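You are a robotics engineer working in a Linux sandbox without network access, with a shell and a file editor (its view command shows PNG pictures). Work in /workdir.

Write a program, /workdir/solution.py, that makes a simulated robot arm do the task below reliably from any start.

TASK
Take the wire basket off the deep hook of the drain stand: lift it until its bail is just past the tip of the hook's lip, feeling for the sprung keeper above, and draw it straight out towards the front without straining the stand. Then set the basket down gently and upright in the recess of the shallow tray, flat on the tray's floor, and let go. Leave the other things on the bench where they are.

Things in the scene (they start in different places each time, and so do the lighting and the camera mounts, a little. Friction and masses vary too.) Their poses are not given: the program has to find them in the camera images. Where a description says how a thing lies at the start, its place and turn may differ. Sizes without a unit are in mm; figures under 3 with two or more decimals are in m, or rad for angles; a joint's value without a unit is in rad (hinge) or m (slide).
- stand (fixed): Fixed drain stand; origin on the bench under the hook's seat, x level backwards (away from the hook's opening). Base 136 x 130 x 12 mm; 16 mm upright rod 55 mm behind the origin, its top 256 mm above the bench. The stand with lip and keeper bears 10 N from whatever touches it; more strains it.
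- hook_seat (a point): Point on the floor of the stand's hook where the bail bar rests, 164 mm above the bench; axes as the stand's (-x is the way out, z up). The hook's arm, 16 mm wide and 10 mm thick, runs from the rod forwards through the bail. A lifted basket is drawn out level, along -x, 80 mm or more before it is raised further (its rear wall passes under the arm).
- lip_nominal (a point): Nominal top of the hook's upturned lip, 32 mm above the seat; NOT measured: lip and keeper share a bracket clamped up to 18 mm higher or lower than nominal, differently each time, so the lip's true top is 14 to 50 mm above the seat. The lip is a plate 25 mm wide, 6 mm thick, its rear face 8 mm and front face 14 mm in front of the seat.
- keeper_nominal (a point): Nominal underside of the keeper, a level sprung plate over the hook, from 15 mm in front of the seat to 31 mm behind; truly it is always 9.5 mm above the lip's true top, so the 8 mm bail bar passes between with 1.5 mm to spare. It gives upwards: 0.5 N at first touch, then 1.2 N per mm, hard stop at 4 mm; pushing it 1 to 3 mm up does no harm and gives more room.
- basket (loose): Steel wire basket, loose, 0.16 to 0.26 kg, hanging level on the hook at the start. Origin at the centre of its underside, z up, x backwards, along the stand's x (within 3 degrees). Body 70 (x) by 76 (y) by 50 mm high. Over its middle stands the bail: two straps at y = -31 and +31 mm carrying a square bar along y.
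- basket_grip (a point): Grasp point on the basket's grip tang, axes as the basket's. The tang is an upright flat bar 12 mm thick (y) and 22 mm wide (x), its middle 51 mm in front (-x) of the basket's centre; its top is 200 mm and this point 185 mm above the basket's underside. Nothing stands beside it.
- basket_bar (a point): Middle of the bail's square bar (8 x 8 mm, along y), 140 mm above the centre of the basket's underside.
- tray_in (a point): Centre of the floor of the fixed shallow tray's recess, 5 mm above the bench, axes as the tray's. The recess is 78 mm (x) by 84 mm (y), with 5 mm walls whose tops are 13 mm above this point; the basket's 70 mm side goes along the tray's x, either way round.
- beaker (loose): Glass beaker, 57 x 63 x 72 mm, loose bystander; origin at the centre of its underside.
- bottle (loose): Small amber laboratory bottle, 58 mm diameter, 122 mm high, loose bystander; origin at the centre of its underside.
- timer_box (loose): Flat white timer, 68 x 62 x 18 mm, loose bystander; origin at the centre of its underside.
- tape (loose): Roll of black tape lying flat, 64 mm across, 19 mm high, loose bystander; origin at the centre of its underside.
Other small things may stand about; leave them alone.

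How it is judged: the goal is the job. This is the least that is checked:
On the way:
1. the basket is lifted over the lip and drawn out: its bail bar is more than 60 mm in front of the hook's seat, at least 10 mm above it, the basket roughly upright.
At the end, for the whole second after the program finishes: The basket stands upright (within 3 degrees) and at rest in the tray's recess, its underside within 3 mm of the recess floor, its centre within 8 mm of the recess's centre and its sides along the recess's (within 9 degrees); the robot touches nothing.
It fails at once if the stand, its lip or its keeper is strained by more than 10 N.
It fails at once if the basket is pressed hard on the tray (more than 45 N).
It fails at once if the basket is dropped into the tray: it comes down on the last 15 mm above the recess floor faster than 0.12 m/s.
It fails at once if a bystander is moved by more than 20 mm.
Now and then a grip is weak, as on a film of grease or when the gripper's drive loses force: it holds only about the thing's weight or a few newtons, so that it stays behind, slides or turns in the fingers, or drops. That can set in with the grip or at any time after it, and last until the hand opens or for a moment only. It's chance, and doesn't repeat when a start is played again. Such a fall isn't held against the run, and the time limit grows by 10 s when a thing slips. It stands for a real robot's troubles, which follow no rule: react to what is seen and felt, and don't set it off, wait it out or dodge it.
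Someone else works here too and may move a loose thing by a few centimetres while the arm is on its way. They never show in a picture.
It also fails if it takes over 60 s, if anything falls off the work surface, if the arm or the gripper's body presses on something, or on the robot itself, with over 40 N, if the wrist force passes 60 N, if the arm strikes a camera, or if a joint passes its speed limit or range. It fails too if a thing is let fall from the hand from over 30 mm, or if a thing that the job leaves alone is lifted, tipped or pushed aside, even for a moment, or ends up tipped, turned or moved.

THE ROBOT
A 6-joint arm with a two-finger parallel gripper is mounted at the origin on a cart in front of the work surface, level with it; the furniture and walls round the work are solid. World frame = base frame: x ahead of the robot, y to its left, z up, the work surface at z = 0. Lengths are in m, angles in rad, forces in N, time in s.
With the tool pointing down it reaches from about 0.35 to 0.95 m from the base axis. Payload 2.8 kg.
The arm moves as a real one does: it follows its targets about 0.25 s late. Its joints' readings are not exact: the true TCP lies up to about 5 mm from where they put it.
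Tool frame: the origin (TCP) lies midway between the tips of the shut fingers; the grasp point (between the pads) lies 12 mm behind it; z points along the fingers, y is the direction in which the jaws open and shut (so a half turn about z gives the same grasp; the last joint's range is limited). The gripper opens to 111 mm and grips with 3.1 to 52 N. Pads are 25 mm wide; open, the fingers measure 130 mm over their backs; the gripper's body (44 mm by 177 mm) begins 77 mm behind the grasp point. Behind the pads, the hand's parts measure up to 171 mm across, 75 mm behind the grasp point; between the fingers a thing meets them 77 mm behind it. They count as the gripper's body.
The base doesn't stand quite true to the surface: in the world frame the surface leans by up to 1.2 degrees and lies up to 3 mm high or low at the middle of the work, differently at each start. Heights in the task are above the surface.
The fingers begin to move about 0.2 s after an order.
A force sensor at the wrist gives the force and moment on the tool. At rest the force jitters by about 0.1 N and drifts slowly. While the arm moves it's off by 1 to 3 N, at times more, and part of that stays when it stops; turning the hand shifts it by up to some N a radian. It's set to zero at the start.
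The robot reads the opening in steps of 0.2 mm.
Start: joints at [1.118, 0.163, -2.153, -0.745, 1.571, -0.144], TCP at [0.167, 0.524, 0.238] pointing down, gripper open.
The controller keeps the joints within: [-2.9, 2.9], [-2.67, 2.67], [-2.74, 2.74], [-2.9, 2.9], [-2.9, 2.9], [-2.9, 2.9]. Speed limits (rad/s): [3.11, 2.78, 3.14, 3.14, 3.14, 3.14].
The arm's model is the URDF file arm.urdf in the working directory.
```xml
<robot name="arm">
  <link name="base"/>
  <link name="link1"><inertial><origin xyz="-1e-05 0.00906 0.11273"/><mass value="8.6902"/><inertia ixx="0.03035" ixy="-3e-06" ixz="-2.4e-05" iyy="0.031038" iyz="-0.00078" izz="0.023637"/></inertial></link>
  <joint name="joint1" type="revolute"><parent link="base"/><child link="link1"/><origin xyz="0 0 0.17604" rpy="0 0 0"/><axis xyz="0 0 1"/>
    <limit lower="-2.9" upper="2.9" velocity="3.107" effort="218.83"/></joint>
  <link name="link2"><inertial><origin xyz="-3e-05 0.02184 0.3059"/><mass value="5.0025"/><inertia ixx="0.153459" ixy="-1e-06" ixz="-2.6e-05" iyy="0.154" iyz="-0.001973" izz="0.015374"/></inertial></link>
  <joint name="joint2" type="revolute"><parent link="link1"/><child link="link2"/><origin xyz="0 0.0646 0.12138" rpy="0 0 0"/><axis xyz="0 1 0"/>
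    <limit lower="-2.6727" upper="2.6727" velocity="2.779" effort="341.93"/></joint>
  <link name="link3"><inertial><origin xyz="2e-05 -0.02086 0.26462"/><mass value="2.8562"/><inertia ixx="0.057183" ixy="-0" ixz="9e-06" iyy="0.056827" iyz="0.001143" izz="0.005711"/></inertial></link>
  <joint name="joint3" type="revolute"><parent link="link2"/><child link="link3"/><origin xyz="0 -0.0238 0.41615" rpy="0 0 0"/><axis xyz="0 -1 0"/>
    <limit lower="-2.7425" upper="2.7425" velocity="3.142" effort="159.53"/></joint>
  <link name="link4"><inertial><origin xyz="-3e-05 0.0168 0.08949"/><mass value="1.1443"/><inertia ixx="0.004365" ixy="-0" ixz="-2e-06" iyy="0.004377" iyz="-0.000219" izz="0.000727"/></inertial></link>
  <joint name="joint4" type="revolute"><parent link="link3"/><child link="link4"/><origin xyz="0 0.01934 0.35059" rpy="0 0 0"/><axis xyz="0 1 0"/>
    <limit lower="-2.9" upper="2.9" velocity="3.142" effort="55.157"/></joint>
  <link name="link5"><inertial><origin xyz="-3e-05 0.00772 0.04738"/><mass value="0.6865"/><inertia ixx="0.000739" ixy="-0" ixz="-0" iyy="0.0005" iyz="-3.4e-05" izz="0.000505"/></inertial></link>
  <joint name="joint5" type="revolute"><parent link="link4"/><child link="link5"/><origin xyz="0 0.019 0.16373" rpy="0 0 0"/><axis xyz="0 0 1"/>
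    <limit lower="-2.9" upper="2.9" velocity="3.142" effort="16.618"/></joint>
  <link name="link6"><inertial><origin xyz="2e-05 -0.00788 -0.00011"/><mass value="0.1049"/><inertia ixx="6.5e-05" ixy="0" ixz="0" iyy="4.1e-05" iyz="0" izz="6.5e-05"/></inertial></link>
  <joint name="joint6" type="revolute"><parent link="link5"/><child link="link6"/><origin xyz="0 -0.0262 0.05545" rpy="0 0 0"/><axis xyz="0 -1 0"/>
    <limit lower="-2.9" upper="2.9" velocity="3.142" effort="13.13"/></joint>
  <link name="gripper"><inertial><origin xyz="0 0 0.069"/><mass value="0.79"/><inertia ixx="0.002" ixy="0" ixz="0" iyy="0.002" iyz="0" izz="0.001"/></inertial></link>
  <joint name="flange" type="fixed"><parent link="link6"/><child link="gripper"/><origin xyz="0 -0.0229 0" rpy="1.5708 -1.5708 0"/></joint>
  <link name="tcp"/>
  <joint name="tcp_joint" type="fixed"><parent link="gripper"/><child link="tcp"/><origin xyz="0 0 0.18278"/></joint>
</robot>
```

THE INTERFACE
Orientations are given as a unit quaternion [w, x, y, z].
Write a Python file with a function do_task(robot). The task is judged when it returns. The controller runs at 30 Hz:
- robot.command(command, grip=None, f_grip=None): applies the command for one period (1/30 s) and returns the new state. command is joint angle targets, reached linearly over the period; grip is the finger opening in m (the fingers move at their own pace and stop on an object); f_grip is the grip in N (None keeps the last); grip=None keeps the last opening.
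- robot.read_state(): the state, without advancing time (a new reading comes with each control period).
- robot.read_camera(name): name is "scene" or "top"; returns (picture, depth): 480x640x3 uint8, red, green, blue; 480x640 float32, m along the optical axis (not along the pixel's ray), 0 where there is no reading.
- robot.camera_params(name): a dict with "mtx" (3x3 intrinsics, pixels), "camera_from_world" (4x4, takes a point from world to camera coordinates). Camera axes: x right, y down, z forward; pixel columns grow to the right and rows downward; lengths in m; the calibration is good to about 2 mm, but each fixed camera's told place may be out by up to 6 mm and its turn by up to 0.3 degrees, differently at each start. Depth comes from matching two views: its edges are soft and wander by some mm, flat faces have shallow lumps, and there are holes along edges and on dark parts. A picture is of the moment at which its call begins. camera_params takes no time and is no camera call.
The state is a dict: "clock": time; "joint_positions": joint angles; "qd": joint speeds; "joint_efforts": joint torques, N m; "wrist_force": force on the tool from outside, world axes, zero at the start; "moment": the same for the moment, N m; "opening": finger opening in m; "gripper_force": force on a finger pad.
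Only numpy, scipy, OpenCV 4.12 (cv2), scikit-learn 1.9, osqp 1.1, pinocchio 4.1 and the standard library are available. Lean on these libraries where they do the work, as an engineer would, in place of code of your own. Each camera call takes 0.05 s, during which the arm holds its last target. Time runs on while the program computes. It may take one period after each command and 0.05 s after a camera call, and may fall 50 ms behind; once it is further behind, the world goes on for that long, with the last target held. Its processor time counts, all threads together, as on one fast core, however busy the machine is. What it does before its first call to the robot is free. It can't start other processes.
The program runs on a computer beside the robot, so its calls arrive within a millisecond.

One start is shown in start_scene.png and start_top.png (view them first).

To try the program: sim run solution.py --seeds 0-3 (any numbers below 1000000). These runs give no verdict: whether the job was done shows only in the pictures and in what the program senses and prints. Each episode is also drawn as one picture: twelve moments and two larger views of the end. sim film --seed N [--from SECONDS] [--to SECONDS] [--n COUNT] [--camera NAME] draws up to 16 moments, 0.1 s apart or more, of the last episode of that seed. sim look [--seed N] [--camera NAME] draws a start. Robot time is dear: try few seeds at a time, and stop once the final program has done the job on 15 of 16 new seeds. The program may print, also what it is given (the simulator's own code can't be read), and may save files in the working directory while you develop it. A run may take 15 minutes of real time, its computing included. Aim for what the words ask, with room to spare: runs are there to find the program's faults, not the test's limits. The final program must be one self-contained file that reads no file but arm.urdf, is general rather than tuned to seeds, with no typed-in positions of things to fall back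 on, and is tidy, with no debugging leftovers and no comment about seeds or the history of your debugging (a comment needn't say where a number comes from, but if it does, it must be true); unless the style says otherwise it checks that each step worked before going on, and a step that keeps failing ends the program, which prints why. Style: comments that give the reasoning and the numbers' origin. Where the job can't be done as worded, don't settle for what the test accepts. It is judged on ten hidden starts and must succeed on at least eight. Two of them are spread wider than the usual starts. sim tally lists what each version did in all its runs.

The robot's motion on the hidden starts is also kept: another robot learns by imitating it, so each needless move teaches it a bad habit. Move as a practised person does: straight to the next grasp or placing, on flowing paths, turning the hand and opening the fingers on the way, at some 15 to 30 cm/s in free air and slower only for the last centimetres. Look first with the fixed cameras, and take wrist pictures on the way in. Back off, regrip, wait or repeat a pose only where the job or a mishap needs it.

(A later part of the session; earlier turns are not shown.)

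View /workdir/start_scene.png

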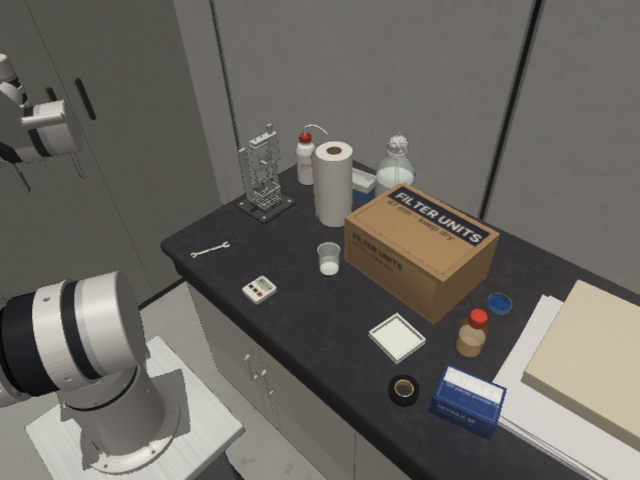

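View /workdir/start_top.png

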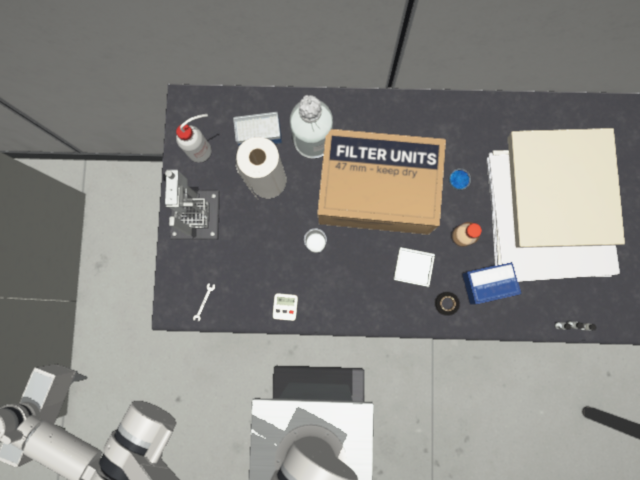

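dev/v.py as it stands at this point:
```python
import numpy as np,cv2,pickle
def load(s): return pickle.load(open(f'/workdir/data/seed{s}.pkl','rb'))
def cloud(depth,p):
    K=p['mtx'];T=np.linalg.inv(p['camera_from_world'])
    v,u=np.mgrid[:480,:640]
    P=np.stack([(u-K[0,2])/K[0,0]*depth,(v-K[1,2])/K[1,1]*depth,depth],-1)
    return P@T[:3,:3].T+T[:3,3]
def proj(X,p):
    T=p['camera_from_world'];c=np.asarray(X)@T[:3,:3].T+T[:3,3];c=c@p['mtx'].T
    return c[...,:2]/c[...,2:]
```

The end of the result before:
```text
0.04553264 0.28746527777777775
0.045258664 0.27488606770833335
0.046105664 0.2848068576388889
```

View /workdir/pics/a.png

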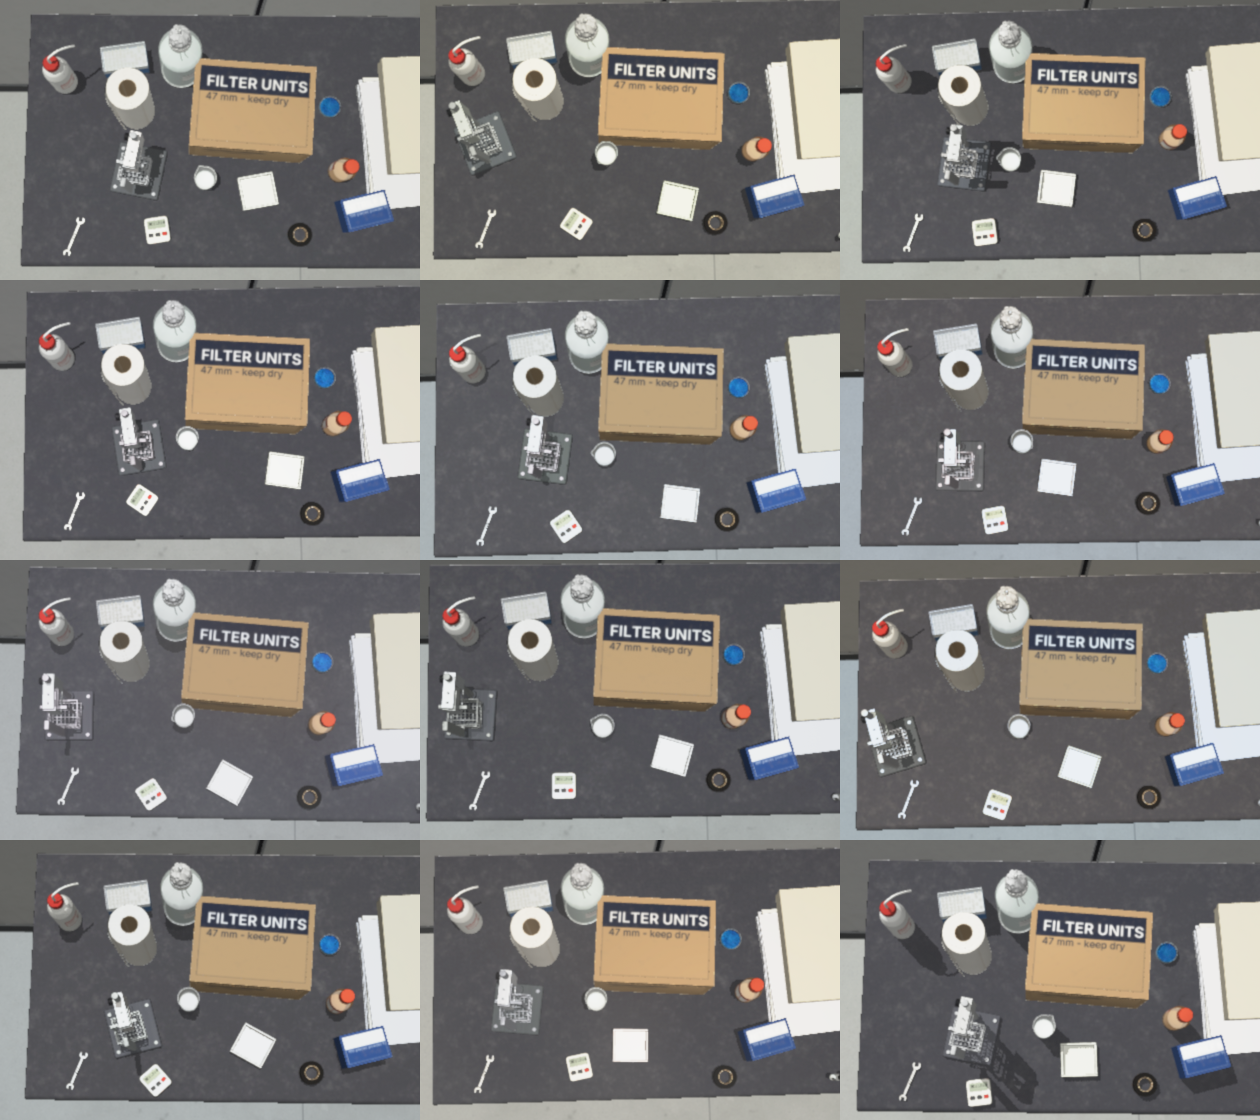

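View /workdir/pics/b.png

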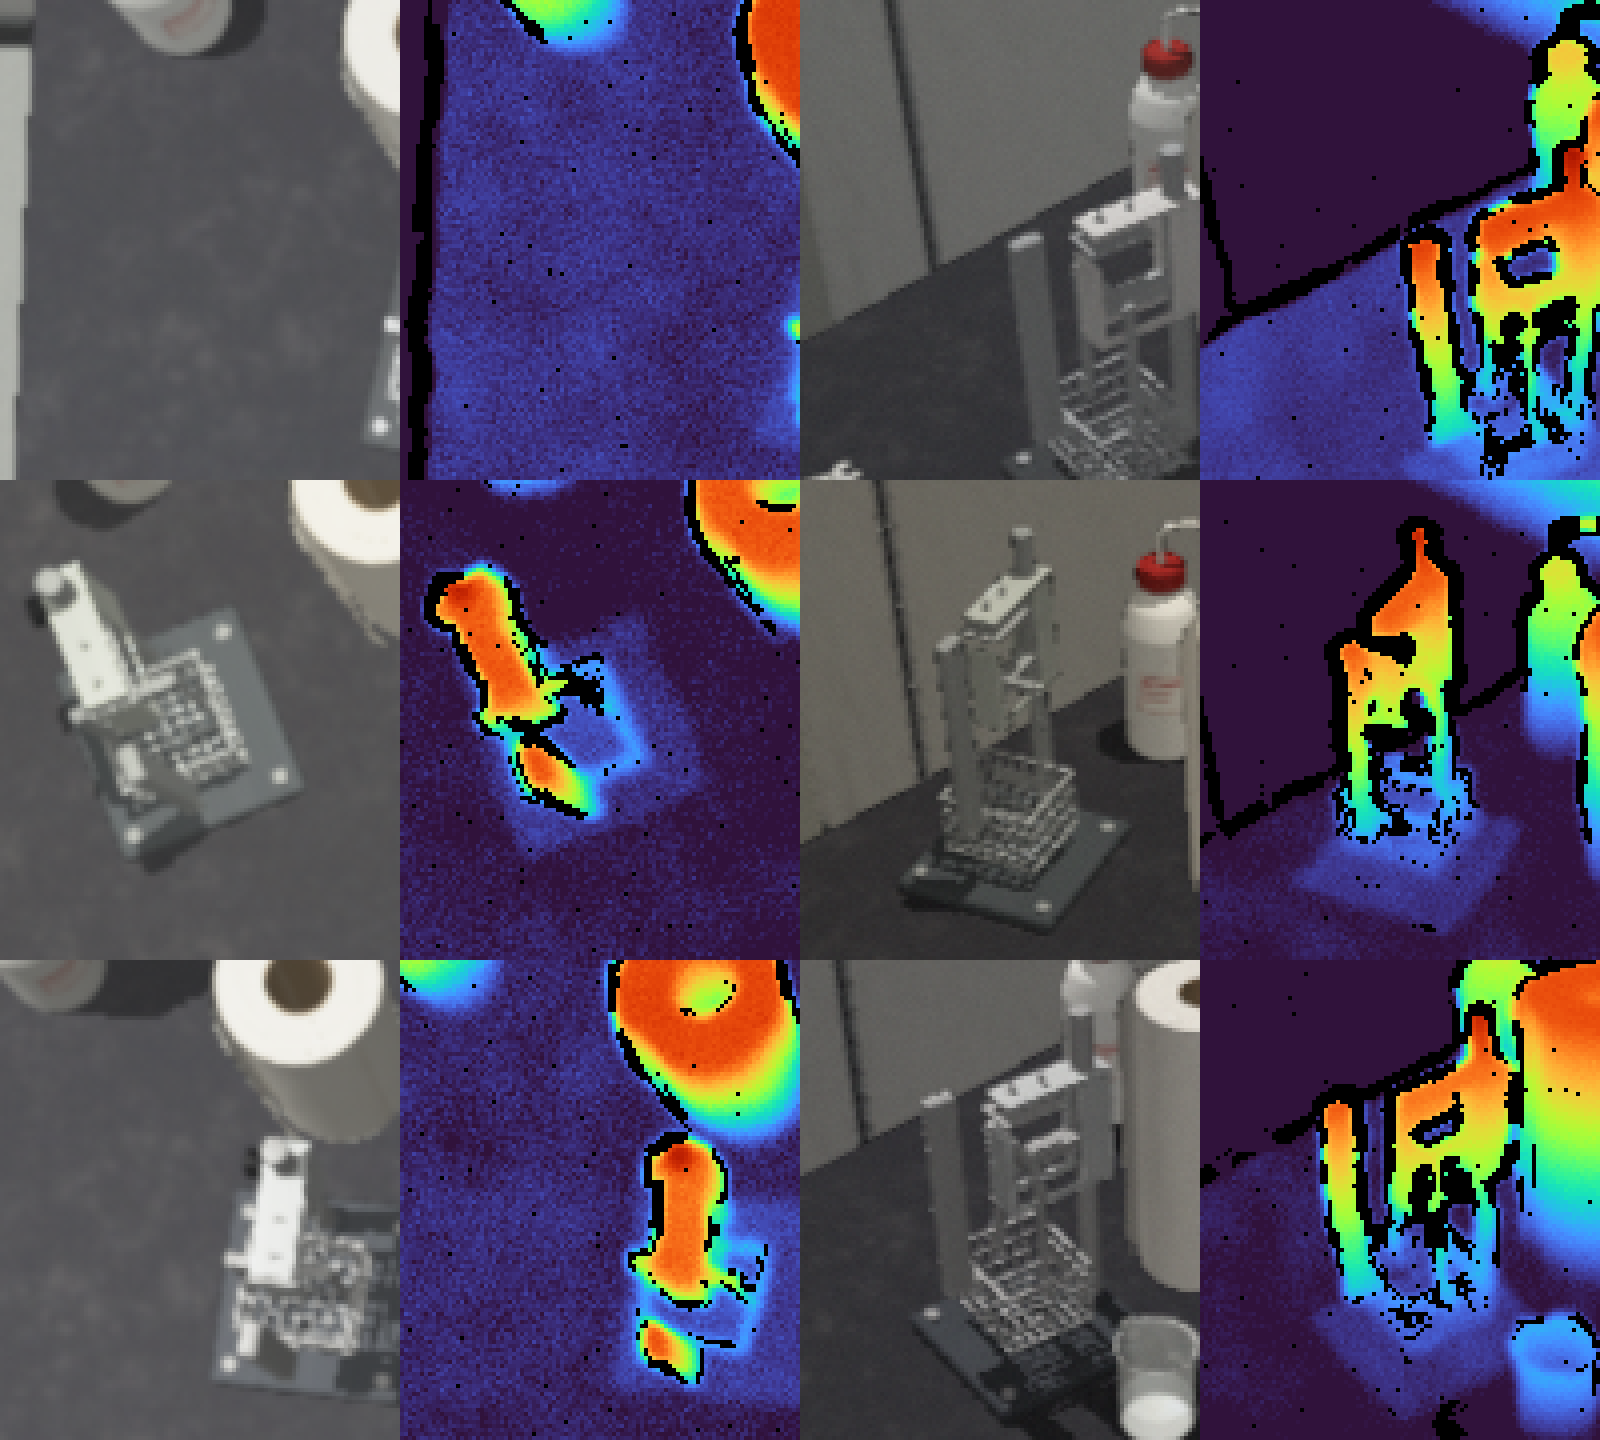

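```bash
cd /workdir/dev; cat > b.py <<'E'
from v import *
from scipy.spatial.transform import Rotation as Ro
from scipy import ndimage as ni
def plane(P):
    q=P[(np.abs(P[...,2])<0.025)&(P[...,0]>0.35)&(P[...,0]<0.95)&(np.abs(P[...,1])<0.45)]
    A=np.c_[q[:,:2]-[.6,0],np.ones(len(q))];m=np.ones(len(q),bool)
    for t in (.01,.006,.004,.003,.003,.003):
        c=np.linalg.lstsq(A[m],q[m,2],rcond=None)[0];r=q[:,2]-A@c;m=np.abs(r)<t
    return c,r[m].std()
def lev(P,c):
    n=np.array([-c[0],-c[1],1]);n/=np.linalg.norm(n)
    R=Ro.align_vectors([[0,0,1]],[n])[0].as_matrix()
    return (P-[.6,0,c[2]])@R.T+[.6,0,0]
allp={'top':[],'scene':[]}
for s in range(12):
    d=load(s);C={}
    for n in ('top','scene'):
        D=np.array([x[1] for x in d[n]]);dep=np.where((D>0).all(0),D.mean(0),0)
        P=cloud(dep,d[n+'_p']);c,sd=plane(P);C[n]=lev(P,c);C[n][dep==0]=np.nan
        print(s,n,np.round(np.degrees(c[:2]),2),round(c[2]*1e3,1),round(sd*1e3,2),end=' | ')
    P=C['top'];m=(P[...,2]>.19)&(P[...,0]>.35)&(P[...,0]<.76)&(abs(P[...,1])<.6)
    L,k=ni.label(m);b=[P[L==i+1] for i in range(k)];b=[x for x in b if len(x)>8]
    tang=min(b,key=lambda x:x[:,0].mean());t=tang[tang[:,2]>.215].mean(0)
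    q=P[m];r=np.hypot(*(q[:,:2]-t[:2]).T);q=q[(r>.04)&(r<.1)]
    v=q[:,:2].mean(0)-t[:2];yaw=np.arctan2(v[1],v[0]);print(t.round(3),np.degrees(yaw).round(1),np.median(q[:,2]).round(4))
    R=Ro.from_euler('z',yaw).as_matrix()
    for n in C:
        Q=(C[n].reshape(-1,3)-[t[0],t[1],0])@R-[.051,0,0]
        k=(abs(Q[:,0])<.12)&(abs(Q[:,1])<.09)&(Q[:,2]>.005)
        allp[n].append(Q[k])
rows=[]
for n in allp:
    r=[]
    for a,b in ((0,2),(1,2),(0,1)):
        im=np.zeros((600,520,3),'u1')
        for x in range(-120,130,20):
            cv2.line(im,(260+2*x,0),(260+2*x,600),(50,50,50) if x else (0,0,120))
        for z in range(0,300,20): cv2.line(im,(0,580-2*z),(520,580-2*z),(50,50,50))
        for i,Q in enumerate(allp[n]):
            col=cv2.applyColorMap(np.uint8([[20+i*20]]),cv2.COLORMAP_TURBO)[0,0]
            u=(260+Q[:,a]*2000).astype(int);v=((580 if b==2 else 300)-Q[:,b]*2000).astype(int);k=(v>=0)&(v<600)
            im[v[k],u[k]]=col
        r.append(im)
    rows.append(np.hstack(r))
cv2.imwrite('../pics/a.png',np.vstack(rows))
E
python b.py; sim look --seed 2 --camera top;  sim look --seed 2 --camera x
```

View /workdir/pics/a.png

```text
0 top [-0.1   0.63] 8.3 1.55 | 0 scene [-0.25  0.94] 8.1 1.34 | [0.525 0.141 0.221] -11.8 0.2215
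1 top [-1.04  0.14] 1.0 1.56 | 1 scene [-0.89  0.12] 1.0 1.37 | [0.571 0.285 0.221] 21.9 0.2208
2 top [0.3  0.91] 3.0 1.59 | 2 scene [0.25 1.08] -2.9 1.36 | [0.532 0.17  0.219] -12.1 0.2104
3 top [1.01 0.06] -4.6 1.57 | 3 scene [1.36 0.17] -6.4 1.33 | [0.514 0.11  0.22 ] 7.4 0.2294
4 top [-0.91 -0.24] -4.9 1.58 | 4 scene [-0.87 -0.23] 3.7 1.35 | [0.518 0.152 0.221] -10.7 0.2321
5 top [-0.12  0.94] -6.3 1.58 | 5 scene [-0.1   0.87] -1.9 1.33 | [0.477 0.167 0.222] -1.5 0.2039
6 top [-0.68  0.09] 2.9 1.58 | 6 scene [-0.82  0.22] 7.1 1.32 | [0.537 0.302 0.219] -2.2 0.2265
7 top [0.74 0.94] 1.6 1.56 | 7 scene [0.43 0.99] 0.4 1.37 | [0.546 0.327 0.223] -6.1 0.2312
8 top [-0.46 -0.08] -0.4 1.56 | 8 scene [-0.18 -0.25] -1.2 1.36 | [0.488 0.311 0.222] 16.6 0.2061
9 top [-0.75 -0.46] -4.6 1.57 | 9 scene [-0.7  -0.14] 1.5 1.37 | [0.468 0.139 0.22 ] 13.5 0.2036
10 top [-0.79  0.67] 0.6 1.58 | 10 scene [-0.67  0.58] 3.7 1.38 | [0.518 0.209 0.221] -1.8 0.2178
11 top [ 0.26 -0.38] -2.3 1.56 | 11 scene [ 0.28 -0.42] -8.8 1.35 | [0.459 0.151 0.22 ] -16.2 0.2361
picture: /workdir/dev/pics/look_5.png
refused: cameras: scene, top
```

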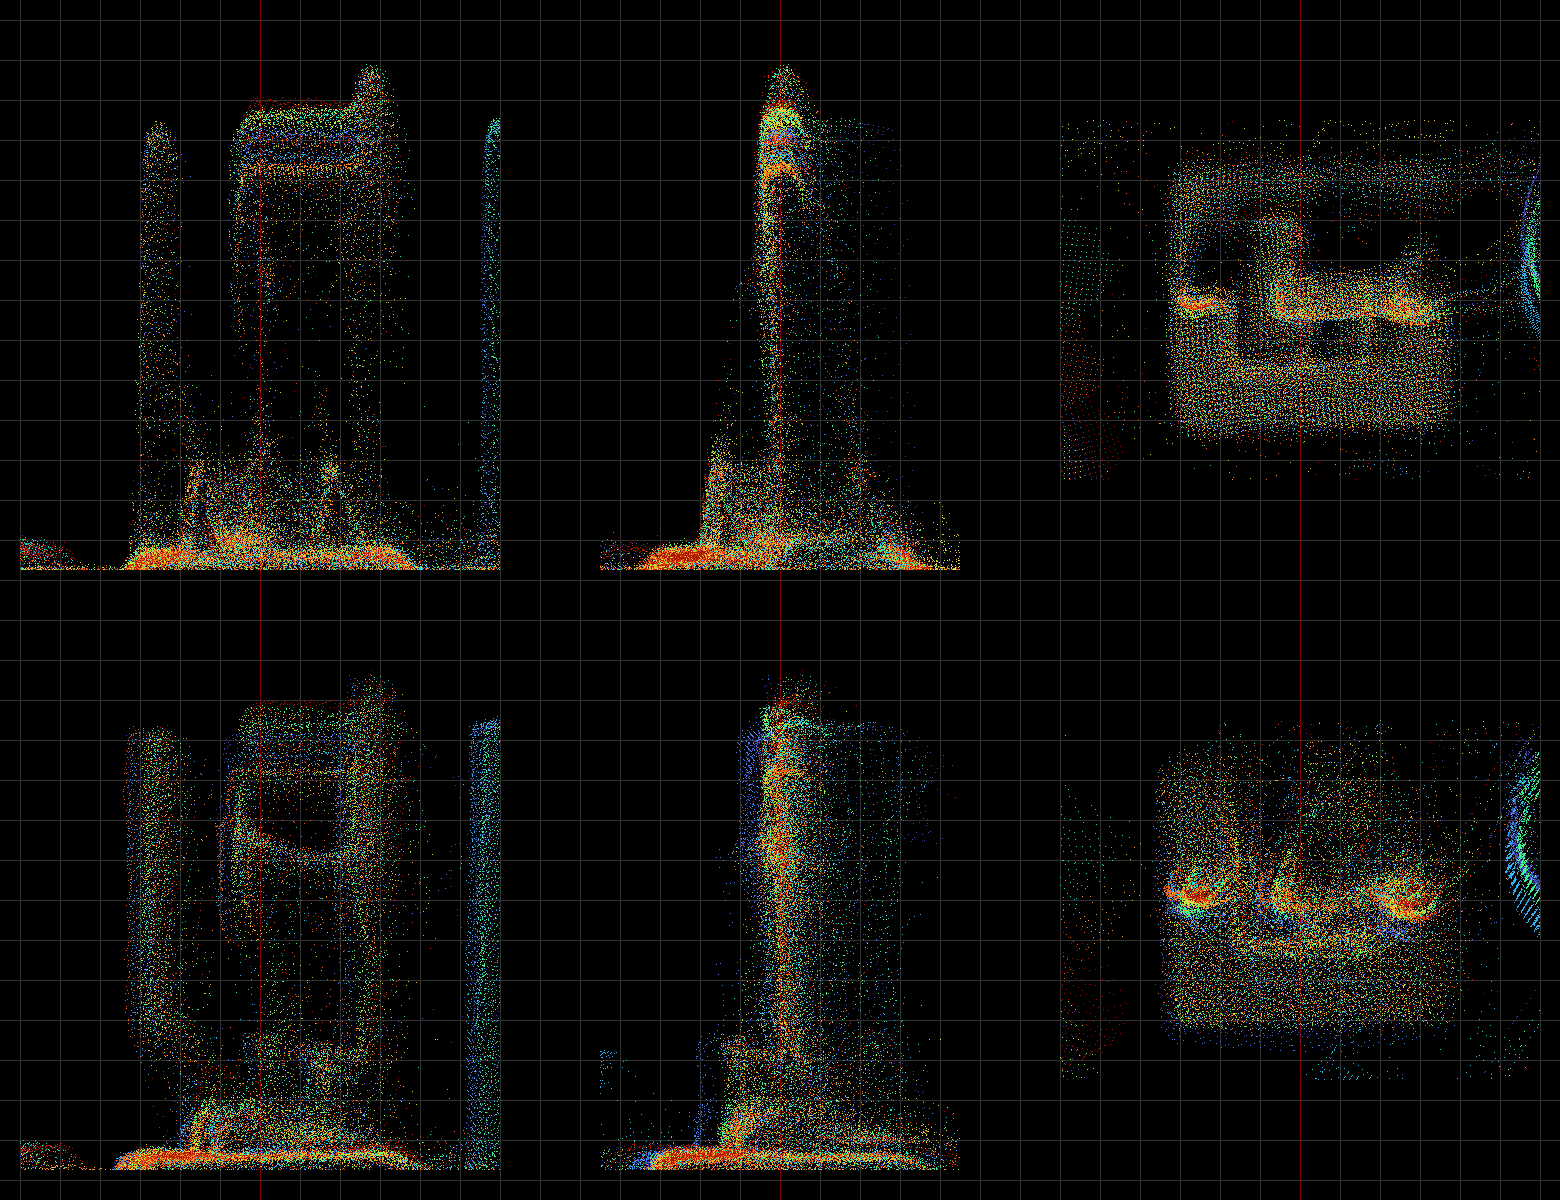

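```bash
cd /workdir; rm -rf dev/pics; cat > dev/exp1.py <<'E'
import numpy as np,cv2,pickle,pinocchio as pin,os
from scipy.spatial.transform import Rotation as Ro
from scipy import ndimage as ni
M=pin.buildModelFromUrdf('/workdir/arm.urdf');D=M.createData();F=M.getFrameId('tcp')
def fk(q):
    pin.framesForwardKinematics(M,D,q);return D.oMf[F].homogeneous.copy()
def ik(T,q):
    q=q.copy()
    for _ in range(20):
        A=fk(q);e=np.r_[T[:3,3]-A[:3,3],pin.log3(T[:3,:3]@A[:3,:3].T)]
        if np.abs(e).max()<1e-6:break
        q+=np.linalg.solve(pin.computeFrameJacobian(M,D,q,F,pin.LOCAL_WORLD_ALIGNED),e)
    return q
def cloud(depth,p):
    K=p['mtx'];T=np.linalg.inv(p['camera_from_world'])
    v,u=np.mgrid[:480,:640]
    P=np.stack([(u-K[0,2])/K[0,0]*depth,(v-K[1,2])/K[1,1]*depth,depth],-1)
    return P@T[:3,:3].T+T[:3,3]
def plane(P):
    q=P[(np.abs(P[...,2])<0.025)&(P[...,0]>0.35)&(P[...,0]<0.95)&(np.abs(P[...,1])<0.45)][::5]
    A=np.c_[q[:,:2]-[.6,0],np.ones(len(q))];m=np.ones(len(q),bool)
    for t in (.01,.006,.004,.003,.003,.003):
        c=np.linalg.lstsq(A[m],q[m,2],rcond=None)[0];r=q[:,2]-A@c;m=np.abs(r)<t
    return c
def frame(c):
    n=np.array([-c[0],-c[1],1]);n/=np.linalg.norm(n)
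    T=np.eye(4);T[:3,:3]=Ro.align_vectors([n],[[0,0,1]])[0].as_matrix();T[:3,3]=np.array([.6,0,c[2]])-T[:3,:3]@[.6,0,0];return T
def do_task(robot):
    log=[];pics=[];par={n:robot.camera_params(n) for n in('top','scene')}
    S=dict(q=robot.read_state()['joint_positions'].copy(),s=robot.read_state(),tag='')
    def snap(tag):
        pics.append(dict(tag=tag,s=S['s'],**{n:robot.read_camera(n) for n in par}))
    try:
        snap('start');C={};cs=[]
        for n in par:
            P=cloud(pics[0][n][1],par[n]);c=plane(P);cs.append(c);B=np.linalg.inv(frame(c));C[n]=P@B[:3,:3].T+B[:3,3]
        W=frame(np.mean(cs,0)*[1,1,.5]);Wi=np.linalg.inv(W)
        P=C['top'];m=(P[...,2]>.19)&(P[...,2]<.3)&(P[...,0]>.4)&(P[...,0]<.76)&(abs(P[...,1])<.6)
        L,k=ni.label(m);b=[P[L==i+1] for i in range(k)];b=[x for x in b if len(x)>8]
        tang=min(b,key=lambda x:x[:,0].mean());t=tang[tang[:,2]>.215].mean(0)
        q=P[m];r=np.hypot(*(q[:,:2]-t[:2]).T);q=q[(r>.04)&(r<.1)]
        v=q[:,:2].mean(0)-t[:2];yaw=np.arctan2(v[1],v[0]);top=np.median(q[:,2]);print(t,yaw,top)
        g=pics[0]['top'][0].min(2)>170;L,k=ni.label(g)
        for i in range(k):
            x=P[L==i+1]
            if 800<len(x)<1600 and np.median(x[:,2])<.014:
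                rc=cv2.minAreaRect(x[abs(x[:,2])<.03][:,:2].astype('f4')*1000);print(rc);tray=np.array(rc[0])/1e3;ty=np.radians((rc[2]+45)%90-45)
        T0=Wi@fk(S['q']);print(T0)
        y0=np.arctan2(T0[1,0],T0[0,0]);print(y0)
        off=np.round((y0-yaw)/np.pi)*np.pi
        S['p']=np.r_[T0[:3,3],y0-off]
        def step(p,**k):
            T=np.eye(4);T[:3,:3]=Ro.from_euler('xz',[np.pi,p[3]+off]).as_matrix();T[:3,3]=p[:3]
            S['q']=ik(W@T,S['q']);S['p']=np.array(p);S['s']=s=robot.command(S['q'],**k)
            log.append(dict(s,cmd=S['q'],p=S['p'],x=(Wi@fk(s['joint_positions']))[:3,3],tag=S['tag']));return s
        def move(p,T,tag,stop=None,**k):
            S['tag']=tag;a=S['p'].copy();n=int(T*30)
            for i in range(1,n+1):
                u=i/n;s=step(a+(np.array(p)-a)*(u**3*(10-15*u+6*u*u)),**k)
                if stop and stop(s):return True
        def wait(T,tag,**k): move(S['p'],T,tag,**k)
        ex=np.array([np.cos(yaw),np.sin(yaw),0,0]);ez=np.array([0,0,1.,0])
        G=np.r_[t[:2],.201,yaw]
        move(G+.08*ez-.05*ex,2,'go',grip=.06);move(G+.05*ez,.7,'go');wait(.6,'w');snap('above')
        move(G,1,'down');wait(.5,'w');snap('around');wait(1.2,'close',grip=0,f_grip=45);snap('closed')
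        rise=top-.015-.172
        move(G+(rise-.008)*ez,1.2,'lift');wait(.8,'w');f0=np.mean([l['wrist_force'] for l in log[-8:]],0);S['tag']='feel'
        for i in range(150):
            s=step(S['p']+ez*.004/30)
            if s['wrist_force'][2]-f0[2]<-1.8:break
        wait(.8,'w');snap('keeper');f0=S['s']['wrist_force']
        if move(S['p']-.095*ex,2.5,'draw',stop=lambda s:abs((s['wrist_force']-f0)@ex[:3])>5):print('stopped');return
        wait(.6,'w');snap('out')
        p=S['p'].copy();p[2]=.173+.1;move(p,.8,'up')
        Q=np.r_[tray-.051*np.array([np.cos(ty),np.sin(ty)]),p[2],ty];move(Q,2,'carry');wait(.5,'w');snap('high')
        Q[2]=.173+.035;move(Q,1,'low');wait(.6,'w');snap('low');f0=S['s']['wrist_force'];S['tag']='land'
        for i in range(120):
            s=step(S['p']-ez*.012/30)
            if s['wrist_force'][2]-f0[2]>3:break
        wait(.8,'w');snap('landed');wait(.8,'open',grip=.05);move(S['p']+.06*ez,1,'away');wait(.4,'w');snap('end')
    finally:
        pickle.dump(dict(log=log,pics=pics,par=par,W=W),open('/workdir/data/exp_%d.pkl'%int(t[1]*1e3),'wb'))
E
sim run dev/exp1.py --seeds 0-1; ls data pics
```

```text
seed 0: stopped at 18.67 s: joint 6 passed its speed limit (18.67 s, 0.14 s of it while the program computed)
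  peaks (forces smoothed over 0.04 s; joint_speed as a share of its limit): {'wrist_N': 20.57, 'joint_speed': 1.29}
  printed:
    [0.52382665 0.14105488 0.21990559] -0.22271234358326283 0.22113596012099226
    ((525.6082763671875, -186.41871643066406), (88.4715805053711, 96.43405151367188), 10.549160957336426)
    ((0.0, 0.0), (0.0, 0.0), 0.0)
    [[ 0.30392555  0.95269172  0.00278218  0.16616111]
     [ 0.95260069 -0.30385266 -0.01501613  0.52669484]
     [-0.01346037  0.00721409 -0.99988338  0.22505363]
     [ 0.          0.          0.          1.        ]]
    1.261956992155172
seed 1: ran (28.02 s, 0.08 s of it while the program computed)
  peaks (forces smoothed over 0.04 s; joint_speed as a share of its limit): {'wrist_N': 21.86, 'joint_speed': 0.29}
  printed:
    [0.57058724 0.28467772 0.22052479] 0.38248637888183695 0.21942852982717392
    ((0.0, 0.0), (0.0, 0.0), 0.0)
    ((460.79217529296875, -202.97955322265625), (95.03667449951172, 89.5439453125), 76.58296203613281)
    [[ 0.30390842  0.95256412  0.0161639   0.1630103 ]
     [ 0.95269986 -0.30389322 -0.00344838  0.52404225]
     [ 0.0016273   0.01644733 -0.99986341  0.22886014]
     [ 0.          0.          0.          1.        ]]
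    1.2620034547356735
seed 0 drawn, picture: /workdir/pics/film_14_0.png
seed 1 drawn, picture: /workdir/pics/film_14_1.png
2 run
data:
exp_141.pkl
exp_284.pkl
seed0.pkl
seed1.pkl
seed10.pkl
seed11.pkl
seed2.pkl
seed3.pkl
seed4.pkl
seed5.pkl
seed6.pkl
seed7.pkl
seed8.pkl
seed9.pkl

pics:
a.png
b.png
film_14_0.png
film_14_1.png
look_1.png
look_2.png
look_3.png
look_4.png
```

View /workdir/pics/film_14_1.png

```bash
cd /workdir/dev; cat > plot.py <<'E'
import numpy as np,cv2
COL=[(0,0,220),(0,150,0),(220,0,0),(0,140,200),(150,0,150),(0,0,0)]
def plots(t,panels,fn,W=1500,H=230,tags=None):
    out=[]
    for name,Y in panels:
        Y=np.asarray(Y).reshape(len(t),-1);im=np.full((H,W,3),255,'u1');lo,hi=Y.min(),Y.max()+1e-9
        X=(60+(t-t[0])/(t[-1]-t[0])*(W-70))
        for v in np.linspace(lo,hi,6):
            y=int(H-15-(v-lo)/(hi-lo)*(H-30));cv2.line(im,(60,y),(W,y),(220,)*3);cv2.putText(im,'%.3g'%v,(0,y+4),0,.4,(0,0,0))
        for s in range(int(t[0])+1,int(t[-1])+1):
            x=int(np.interp(s,t,X));cv2.line(im,(x,0),(x,H),(220,)*3);cv2.putText(im,str(s),(x,H-2),0,.4,(0,0,0))
        if tags is not None:
            for i in range(1,len(t)):
                if tags[i]!=tags[i-1]:cv2.putText(im,tags[i],(int(X[i]),24),0,.4,(100,100,100));cv2.line(im,(int(X[i]),14),(int(X[i]),H),(200,200,160))
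        for k in range(Y.shape[1]):
            cv2.polylines(im,[np.c_[X,H-15-(Y[:,k]-lo)/(hi-lo)*(H-30)].astype('i4')],False,COL[k],1,cv2.LINE_AA)
        cv2.putText(im,name,(70,12),0,.5,(0,0,0));out.append(im)
    cv2.imwrite(fn,np.vstack(out))
E
cat > c.py <<'E'
from v import *;from plot import *
d=pickle.load(open('../data/exp_284.pkl','rb'));L=d['log'];g=lambda k:np.array([l[k] for l in L])
plots(g('clock'),[('F',np.clip(g('wrist_force'),-8,8)),('M',np.clip(g('moment'),-1,1)),('z',np.c_[g('p')[:,2],g('x')[:,2]]),('err mm',np.clip((g('x')-g('p')[:,:3])*1e3,-5,5)),('open',g('opening')),('gf',g('gripper_force'))],'../pics/a.png',tags=g('tag'))
ims=[]
for n in('scene','top'):
  r=[]
  for p in d['pics']:
    if p['tag'] in('above','closed','out','high','low','end'):
        import exp1;c=proj(exp1.fk(p['s']['joint_positions'])[:3,3]+[.03,0,-.05],d['par'][n]).astype(int)
        r.append(cv2.resize(p[n][0][c[1]-90:c[1]+80,c[0]-60:c[0]+60,::-1],None,fx=4,fy=4,interpolation=cv2.INTER_CUBIC))
  cv2.imwrite(f'../pics/{n}.png',np.vstack([np.hstack(r[:3]),np.hstack(r[3:])]))
E
python c.py
```

View /workdir/pics/a.png

View /workdir/pics/scene.png

View /workdir/pics/top.png

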